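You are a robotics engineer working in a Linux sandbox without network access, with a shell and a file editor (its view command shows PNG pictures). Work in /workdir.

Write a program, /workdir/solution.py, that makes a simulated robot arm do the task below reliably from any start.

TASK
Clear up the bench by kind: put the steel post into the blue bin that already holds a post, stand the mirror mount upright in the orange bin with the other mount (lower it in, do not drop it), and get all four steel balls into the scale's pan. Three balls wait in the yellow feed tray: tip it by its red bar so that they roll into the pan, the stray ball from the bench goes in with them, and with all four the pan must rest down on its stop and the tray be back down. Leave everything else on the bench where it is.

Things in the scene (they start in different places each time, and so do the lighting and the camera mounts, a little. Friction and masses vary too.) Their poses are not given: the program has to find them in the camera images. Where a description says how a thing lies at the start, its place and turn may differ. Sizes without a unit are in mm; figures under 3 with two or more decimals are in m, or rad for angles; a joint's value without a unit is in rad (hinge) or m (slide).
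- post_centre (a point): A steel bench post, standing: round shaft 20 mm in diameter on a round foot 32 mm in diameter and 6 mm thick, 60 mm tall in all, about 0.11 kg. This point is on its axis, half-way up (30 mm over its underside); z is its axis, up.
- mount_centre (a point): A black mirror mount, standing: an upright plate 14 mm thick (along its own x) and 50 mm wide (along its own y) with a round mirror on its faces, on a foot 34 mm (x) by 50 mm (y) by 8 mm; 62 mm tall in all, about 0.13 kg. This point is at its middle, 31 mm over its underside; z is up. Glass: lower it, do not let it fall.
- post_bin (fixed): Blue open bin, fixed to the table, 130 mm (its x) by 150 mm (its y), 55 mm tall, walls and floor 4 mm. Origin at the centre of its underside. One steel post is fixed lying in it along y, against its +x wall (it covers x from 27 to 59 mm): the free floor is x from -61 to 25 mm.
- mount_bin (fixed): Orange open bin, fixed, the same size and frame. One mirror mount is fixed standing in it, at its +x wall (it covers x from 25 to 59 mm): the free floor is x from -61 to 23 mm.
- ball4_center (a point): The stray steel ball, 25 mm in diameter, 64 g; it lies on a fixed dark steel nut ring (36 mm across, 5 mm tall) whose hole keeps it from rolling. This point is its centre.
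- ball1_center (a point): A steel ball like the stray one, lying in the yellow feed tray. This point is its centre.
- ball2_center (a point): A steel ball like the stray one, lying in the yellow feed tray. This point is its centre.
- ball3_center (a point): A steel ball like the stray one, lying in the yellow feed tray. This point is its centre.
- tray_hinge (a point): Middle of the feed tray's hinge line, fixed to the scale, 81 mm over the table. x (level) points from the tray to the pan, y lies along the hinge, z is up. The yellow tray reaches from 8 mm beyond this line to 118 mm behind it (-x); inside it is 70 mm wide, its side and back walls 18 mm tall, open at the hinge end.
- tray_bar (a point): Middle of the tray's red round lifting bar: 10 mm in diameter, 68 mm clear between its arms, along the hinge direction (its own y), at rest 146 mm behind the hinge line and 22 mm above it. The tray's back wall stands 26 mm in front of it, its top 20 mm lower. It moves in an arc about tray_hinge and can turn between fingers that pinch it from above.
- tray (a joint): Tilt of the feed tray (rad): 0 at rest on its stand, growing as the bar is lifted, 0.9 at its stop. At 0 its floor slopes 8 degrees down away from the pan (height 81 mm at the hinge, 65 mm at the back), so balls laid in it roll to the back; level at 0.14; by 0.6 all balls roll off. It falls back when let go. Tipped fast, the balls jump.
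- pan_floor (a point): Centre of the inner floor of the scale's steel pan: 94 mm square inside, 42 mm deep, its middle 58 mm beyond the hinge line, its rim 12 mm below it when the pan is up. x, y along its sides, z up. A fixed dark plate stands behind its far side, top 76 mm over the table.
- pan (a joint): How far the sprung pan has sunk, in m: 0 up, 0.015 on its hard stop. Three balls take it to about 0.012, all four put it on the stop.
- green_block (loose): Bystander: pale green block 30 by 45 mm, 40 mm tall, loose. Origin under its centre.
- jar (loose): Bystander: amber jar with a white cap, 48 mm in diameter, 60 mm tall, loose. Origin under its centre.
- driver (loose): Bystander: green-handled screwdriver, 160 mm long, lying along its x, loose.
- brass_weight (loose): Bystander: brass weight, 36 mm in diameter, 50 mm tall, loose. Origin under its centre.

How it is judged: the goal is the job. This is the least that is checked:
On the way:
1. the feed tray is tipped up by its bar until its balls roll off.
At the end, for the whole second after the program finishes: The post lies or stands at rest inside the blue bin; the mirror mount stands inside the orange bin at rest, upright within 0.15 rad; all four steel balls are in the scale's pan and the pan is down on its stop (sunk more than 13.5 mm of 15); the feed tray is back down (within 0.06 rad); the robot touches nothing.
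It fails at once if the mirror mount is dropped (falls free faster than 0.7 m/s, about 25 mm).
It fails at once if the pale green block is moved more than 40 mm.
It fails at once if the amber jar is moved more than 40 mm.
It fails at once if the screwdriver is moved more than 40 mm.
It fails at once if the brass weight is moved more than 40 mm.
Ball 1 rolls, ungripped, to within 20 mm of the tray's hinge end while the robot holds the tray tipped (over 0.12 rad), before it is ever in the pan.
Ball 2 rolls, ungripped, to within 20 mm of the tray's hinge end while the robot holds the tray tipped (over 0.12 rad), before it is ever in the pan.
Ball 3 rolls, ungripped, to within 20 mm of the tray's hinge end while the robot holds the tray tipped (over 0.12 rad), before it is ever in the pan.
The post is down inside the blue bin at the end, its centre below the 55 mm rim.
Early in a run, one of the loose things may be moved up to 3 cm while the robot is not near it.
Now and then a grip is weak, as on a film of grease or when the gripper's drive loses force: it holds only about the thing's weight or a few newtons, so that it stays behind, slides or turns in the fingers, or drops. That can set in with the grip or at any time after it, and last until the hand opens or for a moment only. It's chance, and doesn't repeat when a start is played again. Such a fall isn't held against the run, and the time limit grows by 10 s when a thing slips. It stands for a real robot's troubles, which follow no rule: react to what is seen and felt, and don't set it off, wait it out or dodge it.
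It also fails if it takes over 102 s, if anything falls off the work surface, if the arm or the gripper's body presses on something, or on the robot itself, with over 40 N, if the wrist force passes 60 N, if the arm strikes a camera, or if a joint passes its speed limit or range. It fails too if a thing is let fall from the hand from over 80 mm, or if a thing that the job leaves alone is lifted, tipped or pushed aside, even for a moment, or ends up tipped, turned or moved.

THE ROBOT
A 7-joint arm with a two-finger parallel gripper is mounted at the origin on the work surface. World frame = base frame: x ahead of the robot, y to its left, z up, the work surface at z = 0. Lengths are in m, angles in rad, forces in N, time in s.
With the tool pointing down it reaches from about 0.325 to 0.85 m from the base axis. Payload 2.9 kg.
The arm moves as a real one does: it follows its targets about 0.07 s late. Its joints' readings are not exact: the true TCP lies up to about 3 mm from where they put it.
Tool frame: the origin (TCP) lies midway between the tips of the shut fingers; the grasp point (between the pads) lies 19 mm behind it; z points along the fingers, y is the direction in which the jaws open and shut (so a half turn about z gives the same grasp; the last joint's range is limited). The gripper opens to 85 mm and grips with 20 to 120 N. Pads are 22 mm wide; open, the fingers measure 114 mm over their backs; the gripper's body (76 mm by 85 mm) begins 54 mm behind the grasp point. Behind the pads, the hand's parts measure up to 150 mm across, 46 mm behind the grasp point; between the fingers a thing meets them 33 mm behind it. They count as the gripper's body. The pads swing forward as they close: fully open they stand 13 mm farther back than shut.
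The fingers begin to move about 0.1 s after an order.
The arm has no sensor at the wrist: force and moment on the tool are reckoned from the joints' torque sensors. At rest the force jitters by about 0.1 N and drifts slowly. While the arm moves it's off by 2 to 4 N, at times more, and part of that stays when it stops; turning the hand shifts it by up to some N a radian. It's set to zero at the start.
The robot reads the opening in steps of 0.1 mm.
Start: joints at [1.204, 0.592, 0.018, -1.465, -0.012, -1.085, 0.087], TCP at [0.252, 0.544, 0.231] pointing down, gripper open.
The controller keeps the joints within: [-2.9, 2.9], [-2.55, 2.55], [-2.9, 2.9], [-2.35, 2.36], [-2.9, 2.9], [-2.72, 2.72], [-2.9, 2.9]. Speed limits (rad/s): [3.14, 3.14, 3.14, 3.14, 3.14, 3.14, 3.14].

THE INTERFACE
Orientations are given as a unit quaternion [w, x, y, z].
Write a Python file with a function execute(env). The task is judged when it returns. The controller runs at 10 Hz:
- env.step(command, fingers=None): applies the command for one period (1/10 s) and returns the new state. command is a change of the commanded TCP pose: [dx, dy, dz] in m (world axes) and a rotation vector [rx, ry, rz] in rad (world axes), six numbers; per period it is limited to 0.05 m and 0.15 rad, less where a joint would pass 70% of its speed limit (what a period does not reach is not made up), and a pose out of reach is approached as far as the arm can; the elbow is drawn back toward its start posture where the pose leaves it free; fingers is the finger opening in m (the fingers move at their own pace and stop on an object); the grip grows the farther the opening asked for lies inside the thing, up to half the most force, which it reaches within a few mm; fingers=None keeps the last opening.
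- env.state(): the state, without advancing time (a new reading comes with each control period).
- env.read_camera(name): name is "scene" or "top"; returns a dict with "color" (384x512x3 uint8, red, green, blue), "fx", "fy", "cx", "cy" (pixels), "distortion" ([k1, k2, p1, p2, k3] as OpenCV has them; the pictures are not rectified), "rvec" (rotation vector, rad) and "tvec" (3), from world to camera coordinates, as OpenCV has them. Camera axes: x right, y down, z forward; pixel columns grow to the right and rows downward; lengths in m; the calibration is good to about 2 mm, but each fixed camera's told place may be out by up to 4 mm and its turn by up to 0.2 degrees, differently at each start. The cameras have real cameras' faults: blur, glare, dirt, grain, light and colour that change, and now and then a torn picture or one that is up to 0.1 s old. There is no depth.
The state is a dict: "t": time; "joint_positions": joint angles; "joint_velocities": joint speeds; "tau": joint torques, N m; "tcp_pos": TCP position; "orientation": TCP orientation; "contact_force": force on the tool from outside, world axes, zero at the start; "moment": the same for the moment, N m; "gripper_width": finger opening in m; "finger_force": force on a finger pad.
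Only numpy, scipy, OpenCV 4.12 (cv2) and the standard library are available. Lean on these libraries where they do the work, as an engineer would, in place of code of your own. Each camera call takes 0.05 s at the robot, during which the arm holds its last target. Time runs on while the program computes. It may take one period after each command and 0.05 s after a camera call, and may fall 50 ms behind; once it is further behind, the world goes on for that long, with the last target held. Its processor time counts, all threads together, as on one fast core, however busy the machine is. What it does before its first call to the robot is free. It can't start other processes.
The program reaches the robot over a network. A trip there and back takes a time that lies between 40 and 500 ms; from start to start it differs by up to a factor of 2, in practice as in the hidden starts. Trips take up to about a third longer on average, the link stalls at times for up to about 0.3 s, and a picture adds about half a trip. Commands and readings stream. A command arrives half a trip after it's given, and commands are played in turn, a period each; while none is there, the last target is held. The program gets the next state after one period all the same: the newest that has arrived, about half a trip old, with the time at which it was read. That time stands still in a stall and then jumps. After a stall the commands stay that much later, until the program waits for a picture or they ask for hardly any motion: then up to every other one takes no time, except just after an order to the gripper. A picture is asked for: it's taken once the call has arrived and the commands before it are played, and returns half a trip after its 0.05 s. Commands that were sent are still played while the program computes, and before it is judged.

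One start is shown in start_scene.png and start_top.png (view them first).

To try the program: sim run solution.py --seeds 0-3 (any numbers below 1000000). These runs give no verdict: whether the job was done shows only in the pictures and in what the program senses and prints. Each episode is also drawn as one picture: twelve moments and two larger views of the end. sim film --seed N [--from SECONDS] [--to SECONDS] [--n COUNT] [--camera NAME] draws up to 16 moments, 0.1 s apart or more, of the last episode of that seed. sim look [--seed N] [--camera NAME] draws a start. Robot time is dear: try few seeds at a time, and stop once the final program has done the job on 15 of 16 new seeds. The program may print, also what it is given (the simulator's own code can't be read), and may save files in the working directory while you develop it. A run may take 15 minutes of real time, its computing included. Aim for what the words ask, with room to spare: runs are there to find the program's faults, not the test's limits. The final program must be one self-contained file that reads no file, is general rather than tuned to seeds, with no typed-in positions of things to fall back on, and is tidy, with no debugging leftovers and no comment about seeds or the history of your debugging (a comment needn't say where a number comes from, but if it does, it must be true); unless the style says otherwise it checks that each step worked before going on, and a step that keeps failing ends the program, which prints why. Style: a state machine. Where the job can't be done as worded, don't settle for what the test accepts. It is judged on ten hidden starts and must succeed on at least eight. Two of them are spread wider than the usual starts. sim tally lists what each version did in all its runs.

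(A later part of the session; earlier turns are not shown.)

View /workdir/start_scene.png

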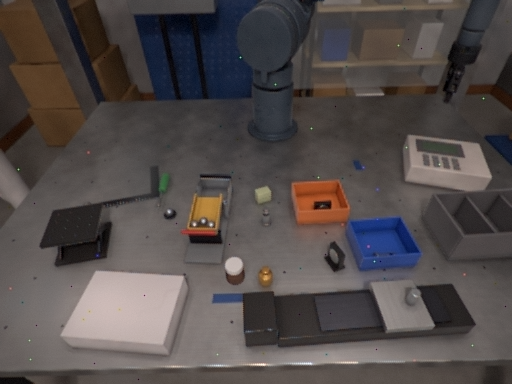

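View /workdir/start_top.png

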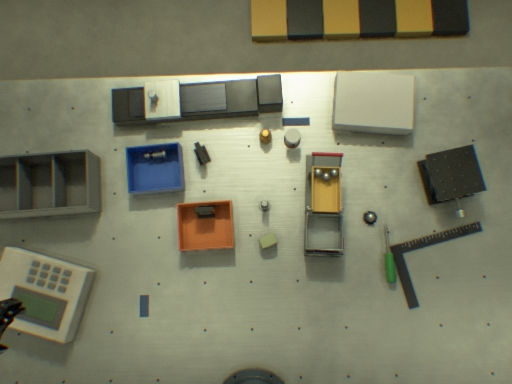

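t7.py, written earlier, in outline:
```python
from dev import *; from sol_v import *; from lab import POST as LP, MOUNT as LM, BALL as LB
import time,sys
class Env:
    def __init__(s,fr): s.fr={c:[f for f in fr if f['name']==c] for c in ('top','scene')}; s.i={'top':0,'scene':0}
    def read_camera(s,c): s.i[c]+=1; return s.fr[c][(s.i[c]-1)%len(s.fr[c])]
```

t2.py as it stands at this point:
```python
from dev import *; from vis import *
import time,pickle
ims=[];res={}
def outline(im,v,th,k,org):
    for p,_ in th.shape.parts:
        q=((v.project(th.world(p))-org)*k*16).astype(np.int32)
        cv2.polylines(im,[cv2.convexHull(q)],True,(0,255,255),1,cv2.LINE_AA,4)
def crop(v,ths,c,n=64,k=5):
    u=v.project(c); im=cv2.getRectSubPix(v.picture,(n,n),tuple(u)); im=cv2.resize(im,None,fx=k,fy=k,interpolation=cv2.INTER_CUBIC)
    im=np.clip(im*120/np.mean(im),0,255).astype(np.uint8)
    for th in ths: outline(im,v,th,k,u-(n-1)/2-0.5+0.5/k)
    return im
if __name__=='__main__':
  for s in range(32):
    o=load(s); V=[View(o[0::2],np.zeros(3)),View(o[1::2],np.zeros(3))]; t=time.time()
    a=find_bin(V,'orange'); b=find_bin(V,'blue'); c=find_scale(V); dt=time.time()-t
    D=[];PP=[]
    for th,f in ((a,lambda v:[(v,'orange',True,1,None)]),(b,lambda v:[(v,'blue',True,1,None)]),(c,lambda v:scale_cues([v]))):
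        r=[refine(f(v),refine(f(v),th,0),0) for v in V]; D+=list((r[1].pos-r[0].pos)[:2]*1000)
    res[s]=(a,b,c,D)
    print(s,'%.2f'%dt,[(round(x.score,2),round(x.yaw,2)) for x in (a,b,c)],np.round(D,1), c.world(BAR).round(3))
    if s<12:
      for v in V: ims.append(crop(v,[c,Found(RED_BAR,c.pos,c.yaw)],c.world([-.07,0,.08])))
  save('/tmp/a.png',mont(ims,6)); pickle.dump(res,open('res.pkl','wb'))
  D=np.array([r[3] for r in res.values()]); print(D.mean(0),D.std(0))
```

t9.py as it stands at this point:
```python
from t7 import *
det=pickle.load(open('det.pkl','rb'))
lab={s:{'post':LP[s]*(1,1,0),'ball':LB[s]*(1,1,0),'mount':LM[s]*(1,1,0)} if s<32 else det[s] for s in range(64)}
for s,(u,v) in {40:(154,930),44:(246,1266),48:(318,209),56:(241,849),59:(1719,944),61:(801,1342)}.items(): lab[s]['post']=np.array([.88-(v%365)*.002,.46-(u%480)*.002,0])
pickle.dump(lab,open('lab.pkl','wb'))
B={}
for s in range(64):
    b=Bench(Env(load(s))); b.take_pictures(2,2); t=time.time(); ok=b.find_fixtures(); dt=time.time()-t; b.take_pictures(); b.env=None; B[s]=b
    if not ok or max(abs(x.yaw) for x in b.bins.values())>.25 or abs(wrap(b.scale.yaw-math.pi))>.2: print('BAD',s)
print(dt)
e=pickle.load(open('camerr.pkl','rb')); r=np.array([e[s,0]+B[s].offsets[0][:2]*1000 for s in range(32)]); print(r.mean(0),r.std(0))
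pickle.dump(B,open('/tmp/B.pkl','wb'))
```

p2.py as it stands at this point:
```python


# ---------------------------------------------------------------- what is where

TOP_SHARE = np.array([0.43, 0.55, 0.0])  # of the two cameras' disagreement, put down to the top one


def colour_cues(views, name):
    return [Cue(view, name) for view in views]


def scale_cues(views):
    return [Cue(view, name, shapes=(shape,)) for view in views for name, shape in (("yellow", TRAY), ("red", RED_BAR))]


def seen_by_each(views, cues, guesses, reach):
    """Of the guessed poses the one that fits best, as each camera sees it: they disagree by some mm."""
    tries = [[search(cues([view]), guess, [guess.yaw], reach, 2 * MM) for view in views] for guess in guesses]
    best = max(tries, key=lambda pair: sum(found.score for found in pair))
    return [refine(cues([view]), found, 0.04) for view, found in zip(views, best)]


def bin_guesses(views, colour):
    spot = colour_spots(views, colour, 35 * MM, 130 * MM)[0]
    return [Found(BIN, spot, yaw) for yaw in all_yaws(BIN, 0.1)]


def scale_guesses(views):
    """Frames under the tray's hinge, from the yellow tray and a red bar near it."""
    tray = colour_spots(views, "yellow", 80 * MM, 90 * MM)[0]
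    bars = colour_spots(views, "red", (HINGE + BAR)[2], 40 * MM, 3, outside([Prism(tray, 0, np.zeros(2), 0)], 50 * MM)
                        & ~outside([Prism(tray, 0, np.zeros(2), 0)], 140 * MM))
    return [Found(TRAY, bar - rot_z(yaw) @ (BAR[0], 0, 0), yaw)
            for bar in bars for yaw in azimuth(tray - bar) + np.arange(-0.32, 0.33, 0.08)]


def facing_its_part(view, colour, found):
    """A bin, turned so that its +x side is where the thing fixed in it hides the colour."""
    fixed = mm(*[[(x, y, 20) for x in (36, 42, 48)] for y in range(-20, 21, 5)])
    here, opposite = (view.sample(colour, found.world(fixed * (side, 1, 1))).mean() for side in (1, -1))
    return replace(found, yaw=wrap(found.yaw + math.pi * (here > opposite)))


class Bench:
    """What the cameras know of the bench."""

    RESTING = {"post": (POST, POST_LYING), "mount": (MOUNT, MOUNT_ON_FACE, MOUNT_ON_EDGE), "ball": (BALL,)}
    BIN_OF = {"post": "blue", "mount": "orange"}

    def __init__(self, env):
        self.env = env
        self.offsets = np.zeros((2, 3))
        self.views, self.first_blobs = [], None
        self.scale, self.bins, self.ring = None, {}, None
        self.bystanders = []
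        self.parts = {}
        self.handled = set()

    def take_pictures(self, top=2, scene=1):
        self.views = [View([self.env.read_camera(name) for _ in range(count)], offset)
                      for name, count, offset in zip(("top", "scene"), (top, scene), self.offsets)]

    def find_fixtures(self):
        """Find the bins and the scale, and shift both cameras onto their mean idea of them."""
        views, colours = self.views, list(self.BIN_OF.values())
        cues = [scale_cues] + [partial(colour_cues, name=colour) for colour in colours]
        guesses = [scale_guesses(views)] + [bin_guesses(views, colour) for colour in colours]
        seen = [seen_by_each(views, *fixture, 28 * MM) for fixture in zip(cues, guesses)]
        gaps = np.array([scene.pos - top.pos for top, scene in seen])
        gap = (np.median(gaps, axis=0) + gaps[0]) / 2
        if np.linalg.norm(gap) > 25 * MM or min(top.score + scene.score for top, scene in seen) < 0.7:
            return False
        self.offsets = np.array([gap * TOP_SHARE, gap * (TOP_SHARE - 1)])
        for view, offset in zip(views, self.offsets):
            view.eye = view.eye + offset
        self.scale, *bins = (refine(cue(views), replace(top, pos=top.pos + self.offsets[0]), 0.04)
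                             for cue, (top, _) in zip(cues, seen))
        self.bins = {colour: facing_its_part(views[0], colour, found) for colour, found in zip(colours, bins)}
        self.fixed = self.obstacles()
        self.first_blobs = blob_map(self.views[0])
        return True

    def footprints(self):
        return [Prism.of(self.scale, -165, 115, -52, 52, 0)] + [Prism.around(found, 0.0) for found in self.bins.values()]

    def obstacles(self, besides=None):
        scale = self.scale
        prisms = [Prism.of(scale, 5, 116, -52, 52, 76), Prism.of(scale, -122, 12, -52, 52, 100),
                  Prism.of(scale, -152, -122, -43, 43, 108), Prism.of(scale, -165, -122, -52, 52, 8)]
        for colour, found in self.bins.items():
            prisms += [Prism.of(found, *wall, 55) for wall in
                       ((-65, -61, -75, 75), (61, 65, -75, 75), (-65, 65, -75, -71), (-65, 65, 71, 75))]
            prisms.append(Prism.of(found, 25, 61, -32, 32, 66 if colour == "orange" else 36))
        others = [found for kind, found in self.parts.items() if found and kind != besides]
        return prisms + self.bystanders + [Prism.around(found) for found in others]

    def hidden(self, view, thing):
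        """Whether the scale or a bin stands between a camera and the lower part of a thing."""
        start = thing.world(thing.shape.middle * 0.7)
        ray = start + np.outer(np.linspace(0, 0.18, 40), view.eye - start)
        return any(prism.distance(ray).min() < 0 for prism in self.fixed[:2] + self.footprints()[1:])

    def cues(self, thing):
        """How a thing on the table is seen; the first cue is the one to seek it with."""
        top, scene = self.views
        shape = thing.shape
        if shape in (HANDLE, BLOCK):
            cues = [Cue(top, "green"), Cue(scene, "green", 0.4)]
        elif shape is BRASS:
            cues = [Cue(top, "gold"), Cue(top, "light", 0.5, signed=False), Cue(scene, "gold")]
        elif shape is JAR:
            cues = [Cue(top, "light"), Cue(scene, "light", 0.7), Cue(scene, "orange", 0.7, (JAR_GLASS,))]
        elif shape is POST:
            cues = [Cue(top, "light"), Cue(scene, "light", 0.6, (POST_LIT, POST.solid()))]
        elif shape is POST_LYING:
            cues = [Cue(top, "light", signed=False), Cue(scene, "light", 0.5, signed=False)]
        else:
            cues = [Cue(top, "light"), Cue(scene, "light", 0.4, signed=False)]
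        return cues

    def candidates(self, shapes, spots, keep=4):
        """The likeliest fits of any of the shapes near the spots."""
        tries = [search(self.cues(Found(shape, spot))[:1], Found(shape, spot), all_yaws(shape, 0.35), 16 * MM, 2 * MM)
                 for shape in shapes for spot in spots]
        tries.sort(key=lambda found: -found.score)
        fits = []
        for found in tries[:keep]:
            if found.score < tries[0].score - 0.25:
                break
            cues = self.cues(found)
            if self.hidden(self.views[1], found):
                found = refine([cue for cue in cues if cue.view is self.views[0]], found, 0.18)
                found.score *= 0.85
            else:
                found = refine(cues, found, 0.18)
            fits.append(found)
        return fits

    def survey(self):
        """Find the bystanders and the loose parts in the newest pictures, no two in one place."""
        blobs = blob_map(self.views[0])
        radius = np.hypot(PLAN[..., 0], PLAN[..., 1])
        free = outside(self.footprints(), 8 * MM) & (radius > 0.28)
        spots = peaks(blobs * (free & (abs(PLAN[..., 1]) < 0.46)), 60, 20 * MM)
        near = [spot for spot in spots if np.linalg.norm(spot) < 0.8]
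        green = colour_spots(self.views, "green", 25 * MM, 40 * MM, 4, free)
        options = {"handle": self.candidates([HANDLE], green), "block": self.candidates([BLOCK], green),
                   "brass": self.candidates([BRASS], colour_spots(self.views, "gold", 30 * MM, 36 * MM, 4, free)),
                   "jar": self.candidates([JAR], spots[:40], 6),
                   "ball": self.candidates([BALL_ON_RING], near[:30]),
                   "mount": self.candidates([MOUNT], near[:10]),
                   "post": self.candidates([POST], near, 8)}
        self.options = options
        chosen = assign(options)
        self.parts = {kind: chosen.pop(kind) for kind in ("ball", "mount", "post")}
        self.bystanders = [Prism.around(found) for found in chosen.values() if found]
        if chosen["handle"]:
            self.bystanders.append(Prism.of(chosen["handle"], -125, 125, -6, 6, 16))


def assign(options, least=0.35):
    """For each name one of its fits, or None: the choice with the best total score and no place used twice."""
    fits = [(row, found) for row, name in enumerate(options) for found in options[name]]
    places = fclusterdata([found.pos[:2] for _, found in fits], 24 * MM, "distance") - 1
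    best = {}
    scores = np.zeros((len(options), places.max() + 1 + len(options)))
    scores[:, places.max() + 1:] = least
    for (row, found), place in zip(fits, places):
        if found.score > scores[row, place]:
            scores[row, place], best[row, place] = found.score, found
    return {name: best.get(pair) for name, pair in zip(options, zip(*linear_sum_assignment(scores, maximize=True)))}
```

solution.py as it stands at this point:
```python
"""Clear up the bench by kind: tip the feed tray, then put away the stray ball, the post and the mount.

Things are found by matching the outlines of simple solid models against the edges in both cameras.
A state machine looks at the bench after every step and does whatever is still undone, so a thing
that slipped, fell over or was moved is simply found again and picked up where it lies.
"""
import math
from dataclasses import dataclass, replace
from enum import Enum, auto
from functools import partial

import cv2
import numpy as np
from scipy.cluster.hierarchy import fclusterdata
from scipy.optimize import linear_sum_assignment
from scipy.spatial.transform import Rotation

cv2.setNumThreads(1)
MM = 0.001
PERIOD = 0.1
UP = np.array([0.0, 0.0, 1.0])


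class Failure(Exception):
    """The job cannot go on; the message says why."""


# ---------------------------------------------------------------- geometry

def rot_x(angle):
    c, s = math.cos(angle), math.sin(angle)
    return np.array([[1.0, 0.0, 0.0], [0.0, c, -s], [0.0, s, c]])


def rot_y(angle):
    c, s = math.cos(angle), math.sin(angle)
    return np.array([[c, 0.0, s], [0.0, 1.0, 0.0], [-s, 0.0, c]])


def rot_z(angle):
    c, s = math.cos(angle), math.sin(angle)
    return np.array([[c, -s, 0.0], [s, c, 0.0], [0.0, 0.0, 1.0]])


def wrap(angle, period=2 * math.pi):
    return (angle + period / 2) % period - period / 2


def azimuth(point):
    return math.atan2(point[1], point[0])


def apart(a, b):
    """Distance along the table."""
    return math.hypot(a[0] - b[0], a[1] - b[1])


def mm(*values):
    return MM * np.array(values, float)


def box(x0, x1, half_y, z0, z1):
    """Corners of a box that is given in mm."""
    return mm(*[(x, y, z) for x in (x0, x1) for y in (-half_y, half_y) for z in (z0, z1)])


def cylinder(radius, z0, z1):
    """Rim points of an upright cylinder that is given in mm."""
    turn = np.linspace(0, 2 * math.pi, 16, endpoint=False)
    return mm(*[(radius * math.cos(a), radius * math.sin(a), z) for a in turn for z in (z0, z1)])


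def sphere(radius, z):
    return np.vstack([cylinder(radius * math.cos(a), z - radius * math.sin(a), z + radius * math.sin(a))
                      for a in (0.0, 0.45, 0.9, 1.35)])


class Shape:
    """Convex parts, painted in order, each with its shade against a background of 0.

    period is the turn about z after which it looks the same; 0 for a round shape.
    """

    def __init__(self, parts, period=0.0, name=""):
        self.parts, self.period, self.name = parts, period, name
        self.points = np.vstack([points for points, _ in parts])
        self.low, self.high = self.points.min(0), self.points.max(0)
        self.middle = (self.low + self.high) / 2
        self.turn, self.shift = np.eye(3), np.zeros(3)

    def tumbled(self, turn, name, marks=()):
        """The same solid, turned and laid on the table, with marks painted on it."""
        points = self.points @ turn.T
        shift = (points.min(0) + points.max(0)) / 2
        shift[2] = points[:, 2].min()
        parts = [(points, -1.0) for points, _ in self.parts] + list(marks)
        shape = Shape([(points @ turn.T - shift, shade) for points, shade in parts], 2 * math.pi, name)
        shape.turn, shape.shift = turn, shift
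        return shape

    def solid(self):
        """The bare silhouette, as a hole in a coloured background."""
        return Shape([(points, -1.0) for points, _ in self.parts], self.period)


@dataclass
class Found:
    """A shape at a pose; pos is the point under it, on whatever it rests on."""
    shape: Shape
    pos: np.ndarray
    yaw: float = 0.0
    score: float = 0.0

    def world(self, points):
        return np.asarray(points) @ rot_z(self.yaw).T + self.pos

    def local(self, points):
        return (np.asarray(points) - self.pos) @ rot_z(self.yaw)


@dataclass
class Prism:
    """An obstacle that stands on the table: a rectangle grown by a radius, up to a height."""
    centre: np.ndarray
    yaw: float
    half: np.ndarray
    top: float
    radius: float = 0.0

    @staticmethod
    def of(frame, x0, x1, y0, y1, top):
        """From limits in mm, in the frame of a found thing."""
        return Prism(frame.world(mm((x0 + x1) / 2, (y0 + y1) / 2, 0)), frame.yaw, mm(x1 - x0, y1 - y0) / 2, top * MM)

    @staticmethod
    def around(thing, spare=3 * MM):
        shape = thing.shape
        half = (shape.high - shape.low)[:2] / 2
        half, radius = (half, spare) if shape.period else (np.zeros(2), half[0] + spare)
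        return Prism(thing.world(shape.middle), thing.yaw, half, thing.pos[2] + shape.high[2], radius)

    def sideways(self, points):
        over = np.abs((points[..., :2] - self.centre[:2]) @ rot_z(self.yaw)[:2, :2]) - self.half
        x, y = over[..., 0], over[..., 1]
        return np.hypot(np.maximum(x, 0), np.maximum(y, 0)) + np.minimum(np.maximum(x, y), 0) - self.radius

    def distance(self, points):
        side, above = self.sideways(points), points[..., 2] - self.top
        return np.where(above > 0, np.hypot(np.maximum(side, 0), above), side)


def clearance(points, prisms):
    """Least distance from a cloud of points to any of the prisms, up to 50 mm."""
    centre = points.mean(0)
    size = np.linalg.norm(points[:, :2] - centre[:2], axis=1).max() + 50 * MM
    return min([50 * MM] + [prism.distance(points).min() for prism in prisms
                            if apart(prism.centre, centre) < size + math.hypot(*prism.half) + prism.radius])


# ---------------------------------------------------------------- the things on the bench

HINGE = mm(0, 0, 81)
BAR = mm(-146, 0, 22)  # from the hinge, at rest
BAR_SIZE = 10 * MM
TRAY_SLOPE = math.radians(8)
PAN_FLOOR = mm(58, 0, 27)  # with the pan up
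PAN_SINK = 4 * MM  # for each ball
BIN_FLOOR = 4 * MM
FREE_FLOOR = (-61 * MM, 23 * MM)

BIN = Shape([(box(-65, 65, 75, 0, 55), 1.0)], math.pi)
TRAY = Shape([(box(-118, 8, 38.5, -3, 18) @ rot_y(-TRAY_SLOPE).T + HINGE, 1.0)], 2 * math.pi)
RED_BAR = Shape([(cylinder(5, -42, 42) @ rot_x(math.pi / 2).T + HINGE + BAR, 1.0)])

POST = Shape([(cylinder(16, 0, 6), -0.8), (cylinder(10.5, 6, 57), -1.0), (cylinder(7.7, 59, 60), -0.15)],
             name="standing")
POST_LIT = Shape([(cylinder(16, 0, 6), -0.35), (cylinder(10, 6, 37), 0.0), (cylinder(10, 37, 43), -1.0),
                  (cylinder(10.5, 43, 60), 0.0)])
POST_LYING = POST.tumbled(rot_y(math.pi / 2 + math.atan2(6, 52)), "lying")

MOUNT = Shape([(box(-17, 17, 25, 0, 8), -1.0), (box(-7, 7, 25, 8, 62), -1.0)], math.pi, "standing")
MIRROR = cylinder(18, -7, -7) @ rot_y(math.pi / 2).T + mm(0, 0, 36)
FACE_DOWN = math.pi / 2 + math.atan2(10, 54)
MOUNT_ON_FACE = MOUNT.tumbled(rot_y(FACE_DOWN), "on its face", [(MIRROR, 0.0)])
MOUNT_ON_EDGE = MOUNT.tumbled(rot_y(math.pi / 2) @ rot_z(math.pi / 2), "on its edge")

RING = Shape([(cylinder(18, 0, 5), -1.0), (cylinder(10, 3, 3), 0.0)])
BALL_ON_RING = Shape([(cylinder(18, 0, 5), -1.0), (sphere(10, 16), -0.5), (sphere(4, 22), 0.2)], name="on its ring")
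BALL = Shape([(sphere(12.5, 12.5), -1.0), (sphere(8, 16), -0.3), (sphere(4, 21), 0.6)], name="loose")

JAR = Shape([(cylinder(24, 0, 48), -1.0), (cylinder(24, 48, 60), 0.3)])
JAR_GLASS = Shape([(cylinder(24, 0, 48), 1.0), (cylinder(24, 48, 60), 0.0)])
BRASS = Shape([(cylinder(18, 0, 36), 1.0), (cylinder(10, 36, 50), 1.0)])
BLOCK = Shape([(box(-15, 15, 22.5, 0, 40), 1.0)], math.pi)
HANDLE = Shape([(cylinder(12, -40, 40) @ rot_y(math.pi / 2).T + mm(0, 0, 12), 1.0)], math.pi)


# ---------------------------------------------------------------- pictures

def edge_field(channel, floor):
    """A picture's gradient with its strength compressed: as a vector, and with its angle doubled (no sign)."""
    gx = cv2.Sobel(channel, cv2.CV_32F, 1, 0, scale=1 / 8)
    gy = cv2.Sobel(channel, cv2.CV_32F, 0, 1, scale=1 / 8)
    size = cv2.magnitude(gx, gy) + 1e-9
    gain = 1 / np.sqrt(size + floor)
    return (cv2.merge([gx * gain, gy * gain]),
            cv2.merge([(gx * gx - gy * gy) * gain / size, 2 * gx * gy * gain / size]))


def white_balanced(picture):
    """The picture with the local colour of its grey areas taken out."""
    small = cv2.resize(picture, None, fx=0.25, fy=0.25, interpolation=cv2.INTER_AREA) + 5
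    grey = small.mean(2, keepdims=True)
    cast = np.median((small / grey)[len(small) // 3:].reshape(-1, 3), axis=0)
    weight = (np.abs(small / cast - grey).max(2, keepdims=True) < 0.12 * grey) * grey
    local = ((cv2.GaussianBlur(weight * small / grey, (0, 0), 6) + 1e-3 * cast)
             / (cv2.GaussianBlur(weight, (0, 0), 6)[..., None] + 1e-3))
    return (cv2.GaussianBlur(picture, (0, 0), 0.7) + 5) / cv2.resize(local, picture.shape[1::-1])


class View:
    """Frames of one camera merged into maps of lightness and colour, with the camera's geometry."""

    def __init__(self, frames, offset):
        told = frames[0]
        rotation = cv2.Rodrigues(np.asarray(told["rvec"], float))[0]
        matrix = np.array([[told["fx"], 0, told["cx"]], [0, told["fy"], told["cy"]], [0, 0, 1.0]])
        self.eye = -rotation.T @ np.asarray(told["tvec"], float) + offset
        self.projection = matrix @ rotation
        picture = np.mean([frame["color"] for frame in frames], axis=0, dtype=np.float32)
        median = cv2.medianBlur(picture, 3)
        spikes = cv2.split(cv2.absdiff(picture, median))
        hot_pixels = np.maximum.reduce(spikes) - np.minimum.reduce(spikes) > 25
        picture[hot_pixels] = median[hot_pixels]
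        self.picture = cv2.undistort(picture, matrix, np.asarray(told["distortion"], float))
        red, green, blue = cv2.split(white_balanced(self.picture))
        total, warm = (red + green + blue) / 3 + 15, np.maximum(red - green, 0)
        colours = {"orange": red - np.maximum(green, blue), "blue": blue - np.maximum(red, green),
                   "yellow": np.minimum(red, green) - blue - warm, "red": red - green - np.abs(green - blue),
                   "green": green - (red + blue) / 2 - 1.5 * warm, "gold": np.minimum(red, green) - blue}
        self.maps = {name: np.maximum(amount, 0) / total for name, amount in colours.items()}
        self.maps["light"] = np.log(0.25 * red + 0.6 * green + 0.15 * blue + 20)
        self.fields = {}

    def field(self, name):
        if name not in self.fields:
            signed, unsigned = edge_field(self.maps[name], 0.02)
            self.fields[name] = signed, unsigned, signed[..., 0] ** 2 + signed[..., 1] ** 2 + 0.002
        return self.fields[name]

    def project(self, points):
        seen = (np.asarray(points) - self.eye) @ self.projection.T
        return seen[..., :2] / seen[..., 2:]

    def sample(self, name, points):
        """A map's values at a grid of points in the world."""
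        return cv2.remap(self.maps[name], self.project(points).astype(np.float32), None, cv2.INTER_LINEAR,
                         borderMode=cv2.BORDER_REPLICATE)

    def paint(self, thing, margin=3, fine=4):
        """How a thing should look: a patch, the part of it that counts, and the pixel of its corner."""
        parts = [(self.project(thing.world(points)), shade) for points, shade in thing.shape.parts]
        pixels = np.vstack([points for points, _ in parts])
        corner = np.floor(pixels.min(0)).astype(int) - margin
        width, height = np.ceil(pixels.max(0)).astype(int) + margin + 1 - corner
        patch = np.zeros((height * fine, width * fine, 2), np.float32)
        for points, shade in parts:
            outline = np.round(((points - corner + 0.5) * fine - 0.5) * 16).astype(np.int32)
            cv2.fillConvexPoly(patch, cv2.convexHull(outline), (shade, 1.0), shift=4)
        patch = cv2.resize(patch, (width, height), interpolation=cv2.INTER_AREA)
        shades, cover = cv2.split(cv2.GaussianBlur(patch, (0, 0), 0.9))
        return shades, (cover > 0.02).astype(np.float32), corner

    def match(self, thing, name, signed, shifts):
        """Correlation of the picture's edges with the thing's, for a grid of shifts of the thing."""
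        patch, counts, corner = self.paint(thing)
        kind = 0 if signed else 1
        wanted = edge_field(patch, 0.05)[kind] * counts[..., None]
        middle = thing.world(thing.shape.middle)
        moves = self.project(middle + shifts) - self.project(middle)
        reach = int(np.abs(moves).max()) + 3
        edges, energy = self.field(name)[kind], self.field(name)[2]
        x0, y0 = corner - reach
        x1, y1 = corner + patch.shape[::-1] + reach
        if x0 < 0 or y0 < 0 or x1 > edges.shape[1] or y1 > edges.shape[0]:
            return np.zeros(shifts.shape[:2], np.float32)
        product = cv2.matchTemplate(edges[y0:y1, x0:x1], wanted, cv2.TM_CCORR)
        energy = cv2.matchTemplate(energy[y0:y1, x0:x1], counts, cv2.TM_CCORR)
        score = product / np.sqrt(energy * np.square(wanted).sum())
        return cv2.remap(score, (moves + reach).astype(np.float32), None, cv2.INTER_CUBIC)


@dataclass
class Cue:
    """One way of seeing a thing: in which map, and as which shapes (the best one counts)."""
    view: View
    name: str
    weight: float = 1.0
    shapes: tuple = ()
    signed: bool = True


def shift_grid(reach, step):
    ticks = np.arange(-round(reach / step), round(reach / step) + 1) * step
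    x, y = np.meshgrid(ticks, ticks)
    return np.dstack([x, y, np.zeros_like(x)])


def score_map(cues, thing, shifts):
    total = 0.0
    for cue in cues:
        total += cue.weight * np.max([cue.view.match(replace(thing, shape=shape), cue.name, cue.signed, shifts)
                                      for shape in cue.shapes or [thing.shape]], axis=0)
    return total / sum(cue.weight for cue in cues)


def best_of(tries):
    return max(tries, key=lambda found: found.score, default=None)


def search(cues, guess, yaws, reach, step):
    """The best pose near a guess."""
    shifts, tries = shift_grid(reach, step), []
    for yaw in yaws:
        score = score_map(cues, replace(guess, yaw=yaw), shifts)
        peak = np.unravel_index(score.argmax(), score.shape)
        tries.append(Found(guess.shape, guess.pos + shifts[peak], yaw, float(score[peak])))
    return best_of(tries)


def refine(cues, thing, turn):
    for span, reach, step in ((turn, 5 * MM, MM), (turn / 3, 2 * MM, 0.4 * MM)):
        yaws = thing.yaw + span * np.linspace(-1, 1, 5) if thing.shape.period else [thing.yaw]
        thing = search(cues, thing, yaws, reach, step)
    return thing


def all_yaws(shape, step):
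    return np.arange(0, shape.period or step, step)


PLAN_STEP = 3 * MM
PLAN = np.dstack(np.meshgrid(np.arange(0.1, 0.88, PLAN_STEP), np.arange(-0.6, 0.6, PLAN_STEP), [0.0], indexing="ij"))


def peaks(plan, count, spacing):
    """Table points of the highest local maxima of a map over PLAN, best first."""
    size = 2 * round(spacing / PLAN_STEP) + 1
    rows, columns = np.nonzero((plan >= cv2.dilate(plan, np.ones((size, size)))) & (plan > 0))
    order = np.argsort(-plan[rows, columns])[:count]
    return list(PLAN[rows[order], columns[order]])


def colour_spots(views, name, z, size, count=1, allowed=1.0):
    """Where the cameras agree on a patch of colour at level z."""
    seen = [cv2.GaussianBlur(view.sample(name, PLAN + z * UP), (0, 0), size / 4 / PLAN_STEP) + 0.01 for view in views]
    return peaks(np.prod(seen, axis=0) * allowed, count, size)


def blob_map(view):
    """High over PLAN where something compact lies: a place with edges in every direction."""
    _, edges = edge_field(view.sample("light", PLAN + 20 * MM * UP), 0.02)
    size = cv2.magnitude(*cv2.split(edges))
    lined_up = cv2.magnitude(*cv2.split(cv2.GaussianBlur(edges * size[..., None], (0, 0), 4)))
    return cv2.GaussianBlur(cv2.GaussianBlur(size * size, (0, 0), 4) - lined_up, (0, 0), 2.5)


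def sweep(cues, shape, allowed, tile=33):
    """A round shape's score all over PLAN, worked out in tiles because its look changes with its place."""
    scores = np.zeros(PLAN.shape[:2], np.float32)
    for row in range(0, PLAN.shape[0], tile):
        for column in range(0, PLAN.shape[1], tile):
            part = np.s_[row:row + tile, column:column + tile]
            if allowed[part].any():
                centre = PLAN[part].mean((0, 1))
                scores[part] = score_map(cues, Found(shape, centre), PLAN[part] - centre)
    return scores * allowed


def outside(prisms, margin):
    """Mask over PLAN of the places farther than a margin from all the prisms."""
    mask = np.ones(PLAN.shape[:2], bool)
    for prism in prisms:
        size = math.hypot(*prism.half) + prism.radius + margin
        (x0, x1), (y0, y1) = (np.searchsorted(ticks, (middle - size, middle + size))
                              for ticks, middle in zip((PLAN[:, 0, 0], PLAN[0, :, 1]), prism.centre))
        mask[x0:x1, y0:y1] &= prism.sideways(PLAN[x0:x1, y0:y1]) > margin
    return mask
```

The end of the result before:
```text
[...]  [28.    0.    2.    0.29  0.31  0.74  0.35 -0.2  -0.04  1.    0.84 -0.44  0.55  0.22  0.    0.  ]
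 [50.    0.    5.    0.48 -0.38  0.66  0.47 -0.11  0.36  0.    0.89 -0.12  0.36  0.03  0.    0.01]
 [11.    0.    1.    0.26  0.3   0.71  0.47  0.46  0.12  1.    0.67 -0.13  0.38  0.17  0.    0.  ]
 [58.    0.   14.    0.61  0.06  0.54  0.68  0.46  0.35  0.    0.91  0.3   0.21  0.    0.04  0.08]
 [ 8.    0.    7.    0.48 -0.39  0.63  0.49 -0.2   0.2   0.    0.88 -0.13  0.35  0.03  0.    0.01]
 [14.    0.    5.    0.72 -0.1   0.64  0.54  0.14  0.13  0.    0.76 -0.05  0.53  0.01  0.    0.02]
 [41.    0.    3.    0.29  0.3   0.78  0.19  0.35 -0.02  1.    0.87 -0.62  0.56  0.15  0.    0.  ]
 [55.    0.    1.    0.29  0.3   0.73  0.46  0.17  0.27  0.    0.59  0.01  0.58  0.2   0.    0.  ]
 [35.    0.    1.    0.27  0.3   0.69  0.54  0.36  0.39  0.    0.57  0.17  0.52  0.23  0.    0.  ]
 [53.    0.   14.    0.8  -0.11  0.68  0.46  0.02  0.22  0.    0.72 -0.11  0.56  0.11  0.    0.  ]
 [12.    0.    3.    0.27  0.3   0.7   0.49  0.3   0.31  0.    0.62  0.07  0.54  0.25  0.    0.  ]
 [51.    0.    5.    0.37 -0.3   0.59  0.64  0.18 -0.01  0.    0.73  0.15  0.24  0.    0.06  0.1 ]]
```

```bash
cd /workdir; cat > t11.py <<'E'
from t7 import *
from t2 import crop
from scipy.optimize import minimize
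B=pickle.load(open('/tmp/B.pkl','rb')); R=pickle.load(open('R.pkl','rb'))
ims=[]
for s in (4,37,55):
    b=B[s]; print(s,b.scale.yaw,[(k,x.yaw,x.score) for k,x in b.bins.items()],b.offsets)
    for k,x in b.bins.items():
      if abs(x.yaw)>.25:
        for v in b.views:
            ims.append(crop(v,[x],x.pos+(0,0,.03),90,4)); p=v.picture; v.picture=np.dstack([v.maps[k]]*3)*300; ims.append(crop(v,[x],x.pos+(0,0,.03),90,4)); v.picture=p
save('/tmp/a.png',mont(ims,4))
T=R[R[:,1]==1]; hard=T[T[:,5]<.77]
def mk(p): return Shape([(cylinder(16,0,6),p[0]),(cylinder(p[1],6,57),-1),(cylinder(p[2],59,60),p[3])])
def sc(p,T): return np.array([search([Cue(B[int(r[0])].views[0],'light')],Found(mk(p),np.r_[r[3:5],0]),[0],3*MM,MM).score for r in T])
x0=np.array([-.3,10.5,7.7,.2]); r=minimize(lambda p:-sc(p,hard).mean(),x0,method='Nelder-Mead',options=dict(maxfev=150,initial_simplex=np.vstack([x0,x0+np.diag([.2,1,1,.3])]))); print(r.x,np.c_[hard[:,[0,5]],sc(r.x,hard)].round(2))
E
python3 t11.py
```

View /tmp/a.png

```text
4 3.1097773095085 [('blue', np.float64(1.4000000000000004), 0.5248839259147644), ('orange', np.float64(-0.14159265358979312), 0.6139199733734131)] [[-0.001548 -0.00209   0.      ]
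 [ 0.002052  0.00171  -0.      ]]
37 3.0546133836708824 [('blue', np.float64(0.08000000000000007), 0.5187172889709473), ('orange', np.float64(2.9866666666666664), 0.49402689933776855)] [[ 0.000946  0.00407   0.      ]
 [-0.001254 -0.00333  -0.      ]]
55 2.991814379621455 [('blue', np.float64(-1.6815926535897932), 0.4998393952846527), ('orange', np.float64(0.17333333333333334), 0.5912663340568542)] [[ 0.004128 -0.0011    0.      ]
 [-0.005472  0.0009   -0.      ]]
[-1.00085281  9.50241033  7.86086711  0.06986025] [[ 9.    0.74  0.79]
 [11.    0.76  0.78]
 [13.    0.74  0.73]
 [16.    0.73  0.75]
 [21.    0.75  0.83]
 [27.    0.68  0.69]
 [30.    0.61  0.61]
 [31.    0.76  0.82]
 [38.    0.75  0.73]
 [44.    0.67  0.63]
 [46.    0.77  0.74]
 [48.    0.64  0.68]
 [50.    0.76  0.71]
 [56.    0.7   0.78]
 [59.    0.68  0.74]
 [61.    0.67  0.68]]
```

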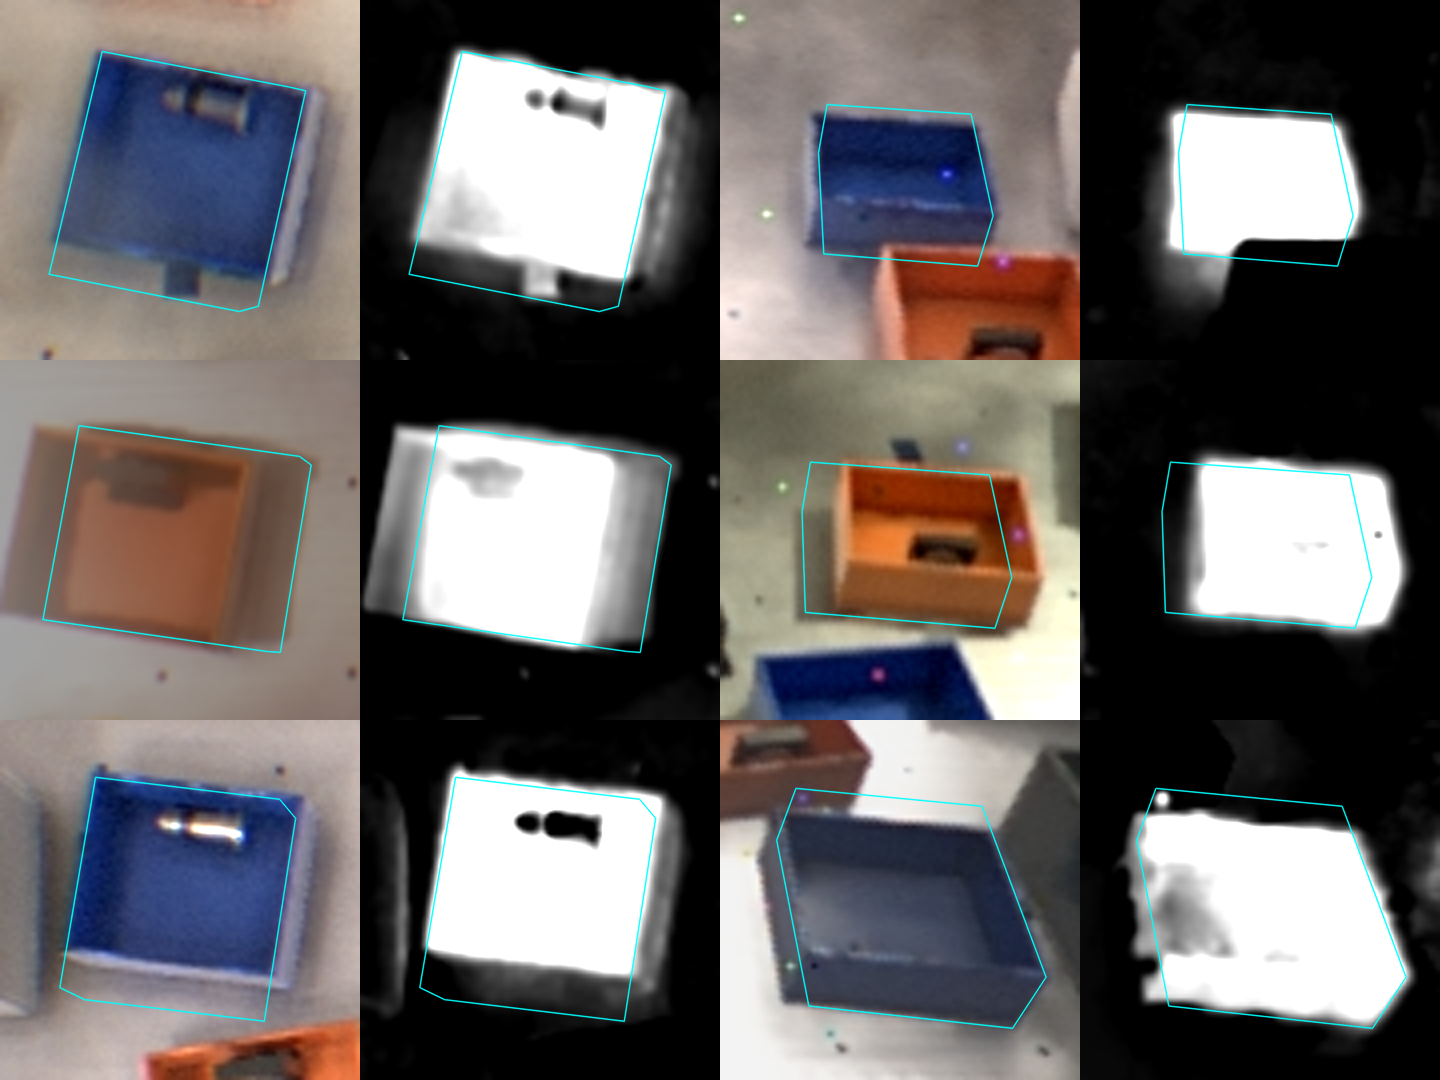

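```bash
cd /workdir; python3 - <<'E'
s=open('solution.py').read()
s=s.replace("BIN = Shape([(box(-65, 65, 75, 0, 55), 1.0)], math.pi)","""BIN = Shape([(box(-65, 65, 75, 0, 55), 0.5), (box(-65, 65, 75, 55, 55), 1.0)], math.pi)""")
s=s.replace("edge_field(self.maps[name], 0.02)",'edge_field(self.maps[name], 0.02 if name == "light" else 0.08)')
s=s.replace("POST_LIT = ","POST_BRIGHT_TOP = Shape([(cylinder(16, 0, 6), -1.0), (cylinder(9.5, 6, 57), -1.0), (cylinder(7.9, 59, 60), 0.1)])\nPOST_LIT = ")
open('solution.py','w').write(s)
s=open('p2.py').read()
s=s.replace('''def colour_cues(views, name):
    return [Cue(view, name) for view in views]''','''def bin_cues(views, colour):
    return [cue for view in views for cue in (Cue(view, colour), Cue(view, "light", 0.7, signed=False))]''').replace("partial(colour_cues, name=colour)","partial(bin_cues, colour=colour)")
s=s.replace("all_yaws(BIN, 0.1)","all_yaws(BIN, 0.125)").replace('refine(cues([view]), found, 0.04) for view','refine(cues([view]), found, 0.05) for view')
open('p2.py','w').write(s)
E
cat solution.py p2.py > sol_v.py; python3 t9.py; cat > t12.py <<'E'
from t7 import *
from t2 import crop
B=pickle.load(open('/tmp/B.pkl','rb')); M=[];ims=[]
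for s,b in B.items():
    for k,x in b.bins.items():
        alt=sum(search(bin_cues([v],k),x,[x.yaw+math.pi/2],.028,.002).score for v in b.views)/2
        me=[search(bin_cues([v],k),x,[x.yaw],.028,.001) for v in b.views]
        M.append((s,round(x.score,2),round(sum(m.score for m in me)/2-alt,2),*[round(apart(m.pos,x.pos)*1000) for m in me]))
print(sorted(M,key=lambda m:m[2])[:10]); print(sorted(M,key=lambda m:-max(m[3:]))[:10]); print(min(m[1] for m in M),min(b.scale.score for b in B.values()))
for s,b in B.items():
    top,sc=b.views
    r=np.hypot(PLAN[...,0],PLAN[...,1]); free=outside(b.footprints(),12*MM)&(r>.28)&(abs(PLAN[...,1])<.46)
    cues=[Cue(sc,'light'),Cue(top,'light',1,(JAR,JAR.solid())),Cue(sc,'orange',.7,(JAR_GLASS,))]
    m=sweep(cues[:1],JAR,free); F=sorted([(refine(cues,search(cues,Found(JAR,p),[0],.012,.002),0),i) for i,p in enumerate(peaks(m,8,.03))],key=lambda f:-f[0].score)
    print(s,[(i,round(f.score,2)) for f,i in F[:2]],end='; '); ims.append(crop(top,[F[0][0]],F[0][0].pos+(0,0,.03),40,4))
save('/tmp/a.png',mont(ims,11))
E
python3 t12.py
```

View /tmp/a.png

```text
0.8719189167022705
[3.16189416 0.43664363] [1.82151991 1.82498947]
[(4, 0.62, 0.08, 0, 2), (13, 0.54, 0.09, 1, 5), (18, 0.59, 0.11, 3, 7), (21, 0.56, 0.11, 0, 3), (4, 0.58, 0.12, 1, 2), (11, 0.58, 0.12, 2, 6), (15, 0.62, 0.12, 0, 2), (34, 0.62, 0.12, 1, 2), (39, 0.64, 0.13, 1, 2), (8, 0.63, 0.14, 1, 4)]
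[(27, 0.58, 0.19, 2, 8), (18, 0.59, 0.11, 3, 7), (11, 0.58, 0.12, 2, 6), (57, 0.61, 0.17, 1, 6), (13, 0.54, 0.09, 1, 5), (37, 0.61, 0.19, 2, 5), (59, 0.63, 0.21, 1, 5), (0, 0.61, 0.18, 4, 1), (3, 0.65, 0.17, 2, 4), (7, 0.62, 0.22, 1, 4)]
0.54 0.5779837369918823
0 [(0, 0.7), (5, 0.37)]; 1 [(0, 0.66), (1, 0.43)]; 2 [(0, 0.73), (2, 0.43)]; 3 [(0, 0.58), (2, 0.41)]; 4 [(6, 0.49), (5, 0.41)]; 5 [(0, 0.71), (4, 0.39)]; 6 [(4, 0.42), (7, 0.39)]; 7 [(0, 0.59), (6, 0.41)]; 8 [(2, 0.46), (6, 0.4)]; 9 [(0, 0.75), (3, 0.43)]; 10 [(0, 0.67), (3, 0.36)]; 11 [(0, 0.41), (2, 0.33)]; 12 [(0, 0.7), (2, 0.42)]; 13 [(0, 0.7), (1, 0.45)]; 14 [(0, 0.69), (4, 0.36)]; 15 [(0, 0.58), (3, 0.42)]; 16 [(0, 0.66), (3, 0.41)]; 17 [(0, 0.61), (3, 0.4)]; 18 [(0, 0.43), (3, 0.42)]; 19 [(0, 0.7), (3, 0.48)]; 20 [(0, 0.61), (4, 0.41)]; 21 [(0, 0.66), (7, 0.37)]; 22 [(0, 0.67), (7, 0.4)]; 23 [(0, 0.59), (5, 0.34)]; 24 [(1, 0.62), (0, 0.51)]; 25 [(0, 0.68), (4, 0.34)]; 26 [(4, 0.38), (2, 0.38)]; 27 [(7, 0.36), (4, 0.26)]; 28 [(0, 0.64), (1, 0.31)]; 29 [(0, 0.74), (2, 0.4)]; 30 [(0, 0.62), (7, 0.35)]; 31 [(1, 0.5), (4, 0.44)]; 32 [(0, 0.64), (6, 0.46)]; 33 [(1, 0.6), (2, 0.44)]; 34 [(0, 0.67), (5, 0.39)]; 35 [(2, 0.42), (5, 0.41)]; 36 [(0, 0.57), (1, 0.36)]; 37 [(4, 0.52), (5, 0.42)]; 38 [(0, 0.72), (2, 0.29)]; 39 [(0, 0.68), (6, 0.42)]; 40 [(0, 0.73), (2, 0.44)]; 41 [(0, 0.78), (3, 0.45)]; 42 [(0, 0.69), (6, 0.27)]; 43 [(0, 0.56), (3, 0.39)]; 44 [(0, 0.74), (5, 0.37)]; 45 [(0, 0.64), (7, 0.44)]; 46 [(7, 0.44), (0, 0.42)]; 47 [(0, 0.64), (7, 0.38)]; 48 [(0, 0.62), (6, 0.32)]; 49 [(0, 0.6), (2, 0.43)]; 50 [(0, 0.73), (3, 0.4)]; 51 [(0, 0.7), (2, 0.48)]; 52 [(0, 0.53), (1, 0.48)]; 53 [(0, 0.51), (1, 0.42)]; 54 [(2, 0.53), (1, 0.49)]; 55 [(0, 0.78), (1, 0.41)]; 56 [(0, 0.53), (2, 0.37)]; 57 [(0, 0.65), (7, 0.41)]; 58 [(2, 0.47), (0, 0.45)]; 59 [(0, 0.76), (5, 0.31)]; 60 [(0, 0.59), (1, 0.41)]; 61 [(0, 0.68), (1, 0.53)]; 62 [(5, 0.45), (0, 0.43)]; 63 [(0, 0.78), (6, 0.37)];
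```

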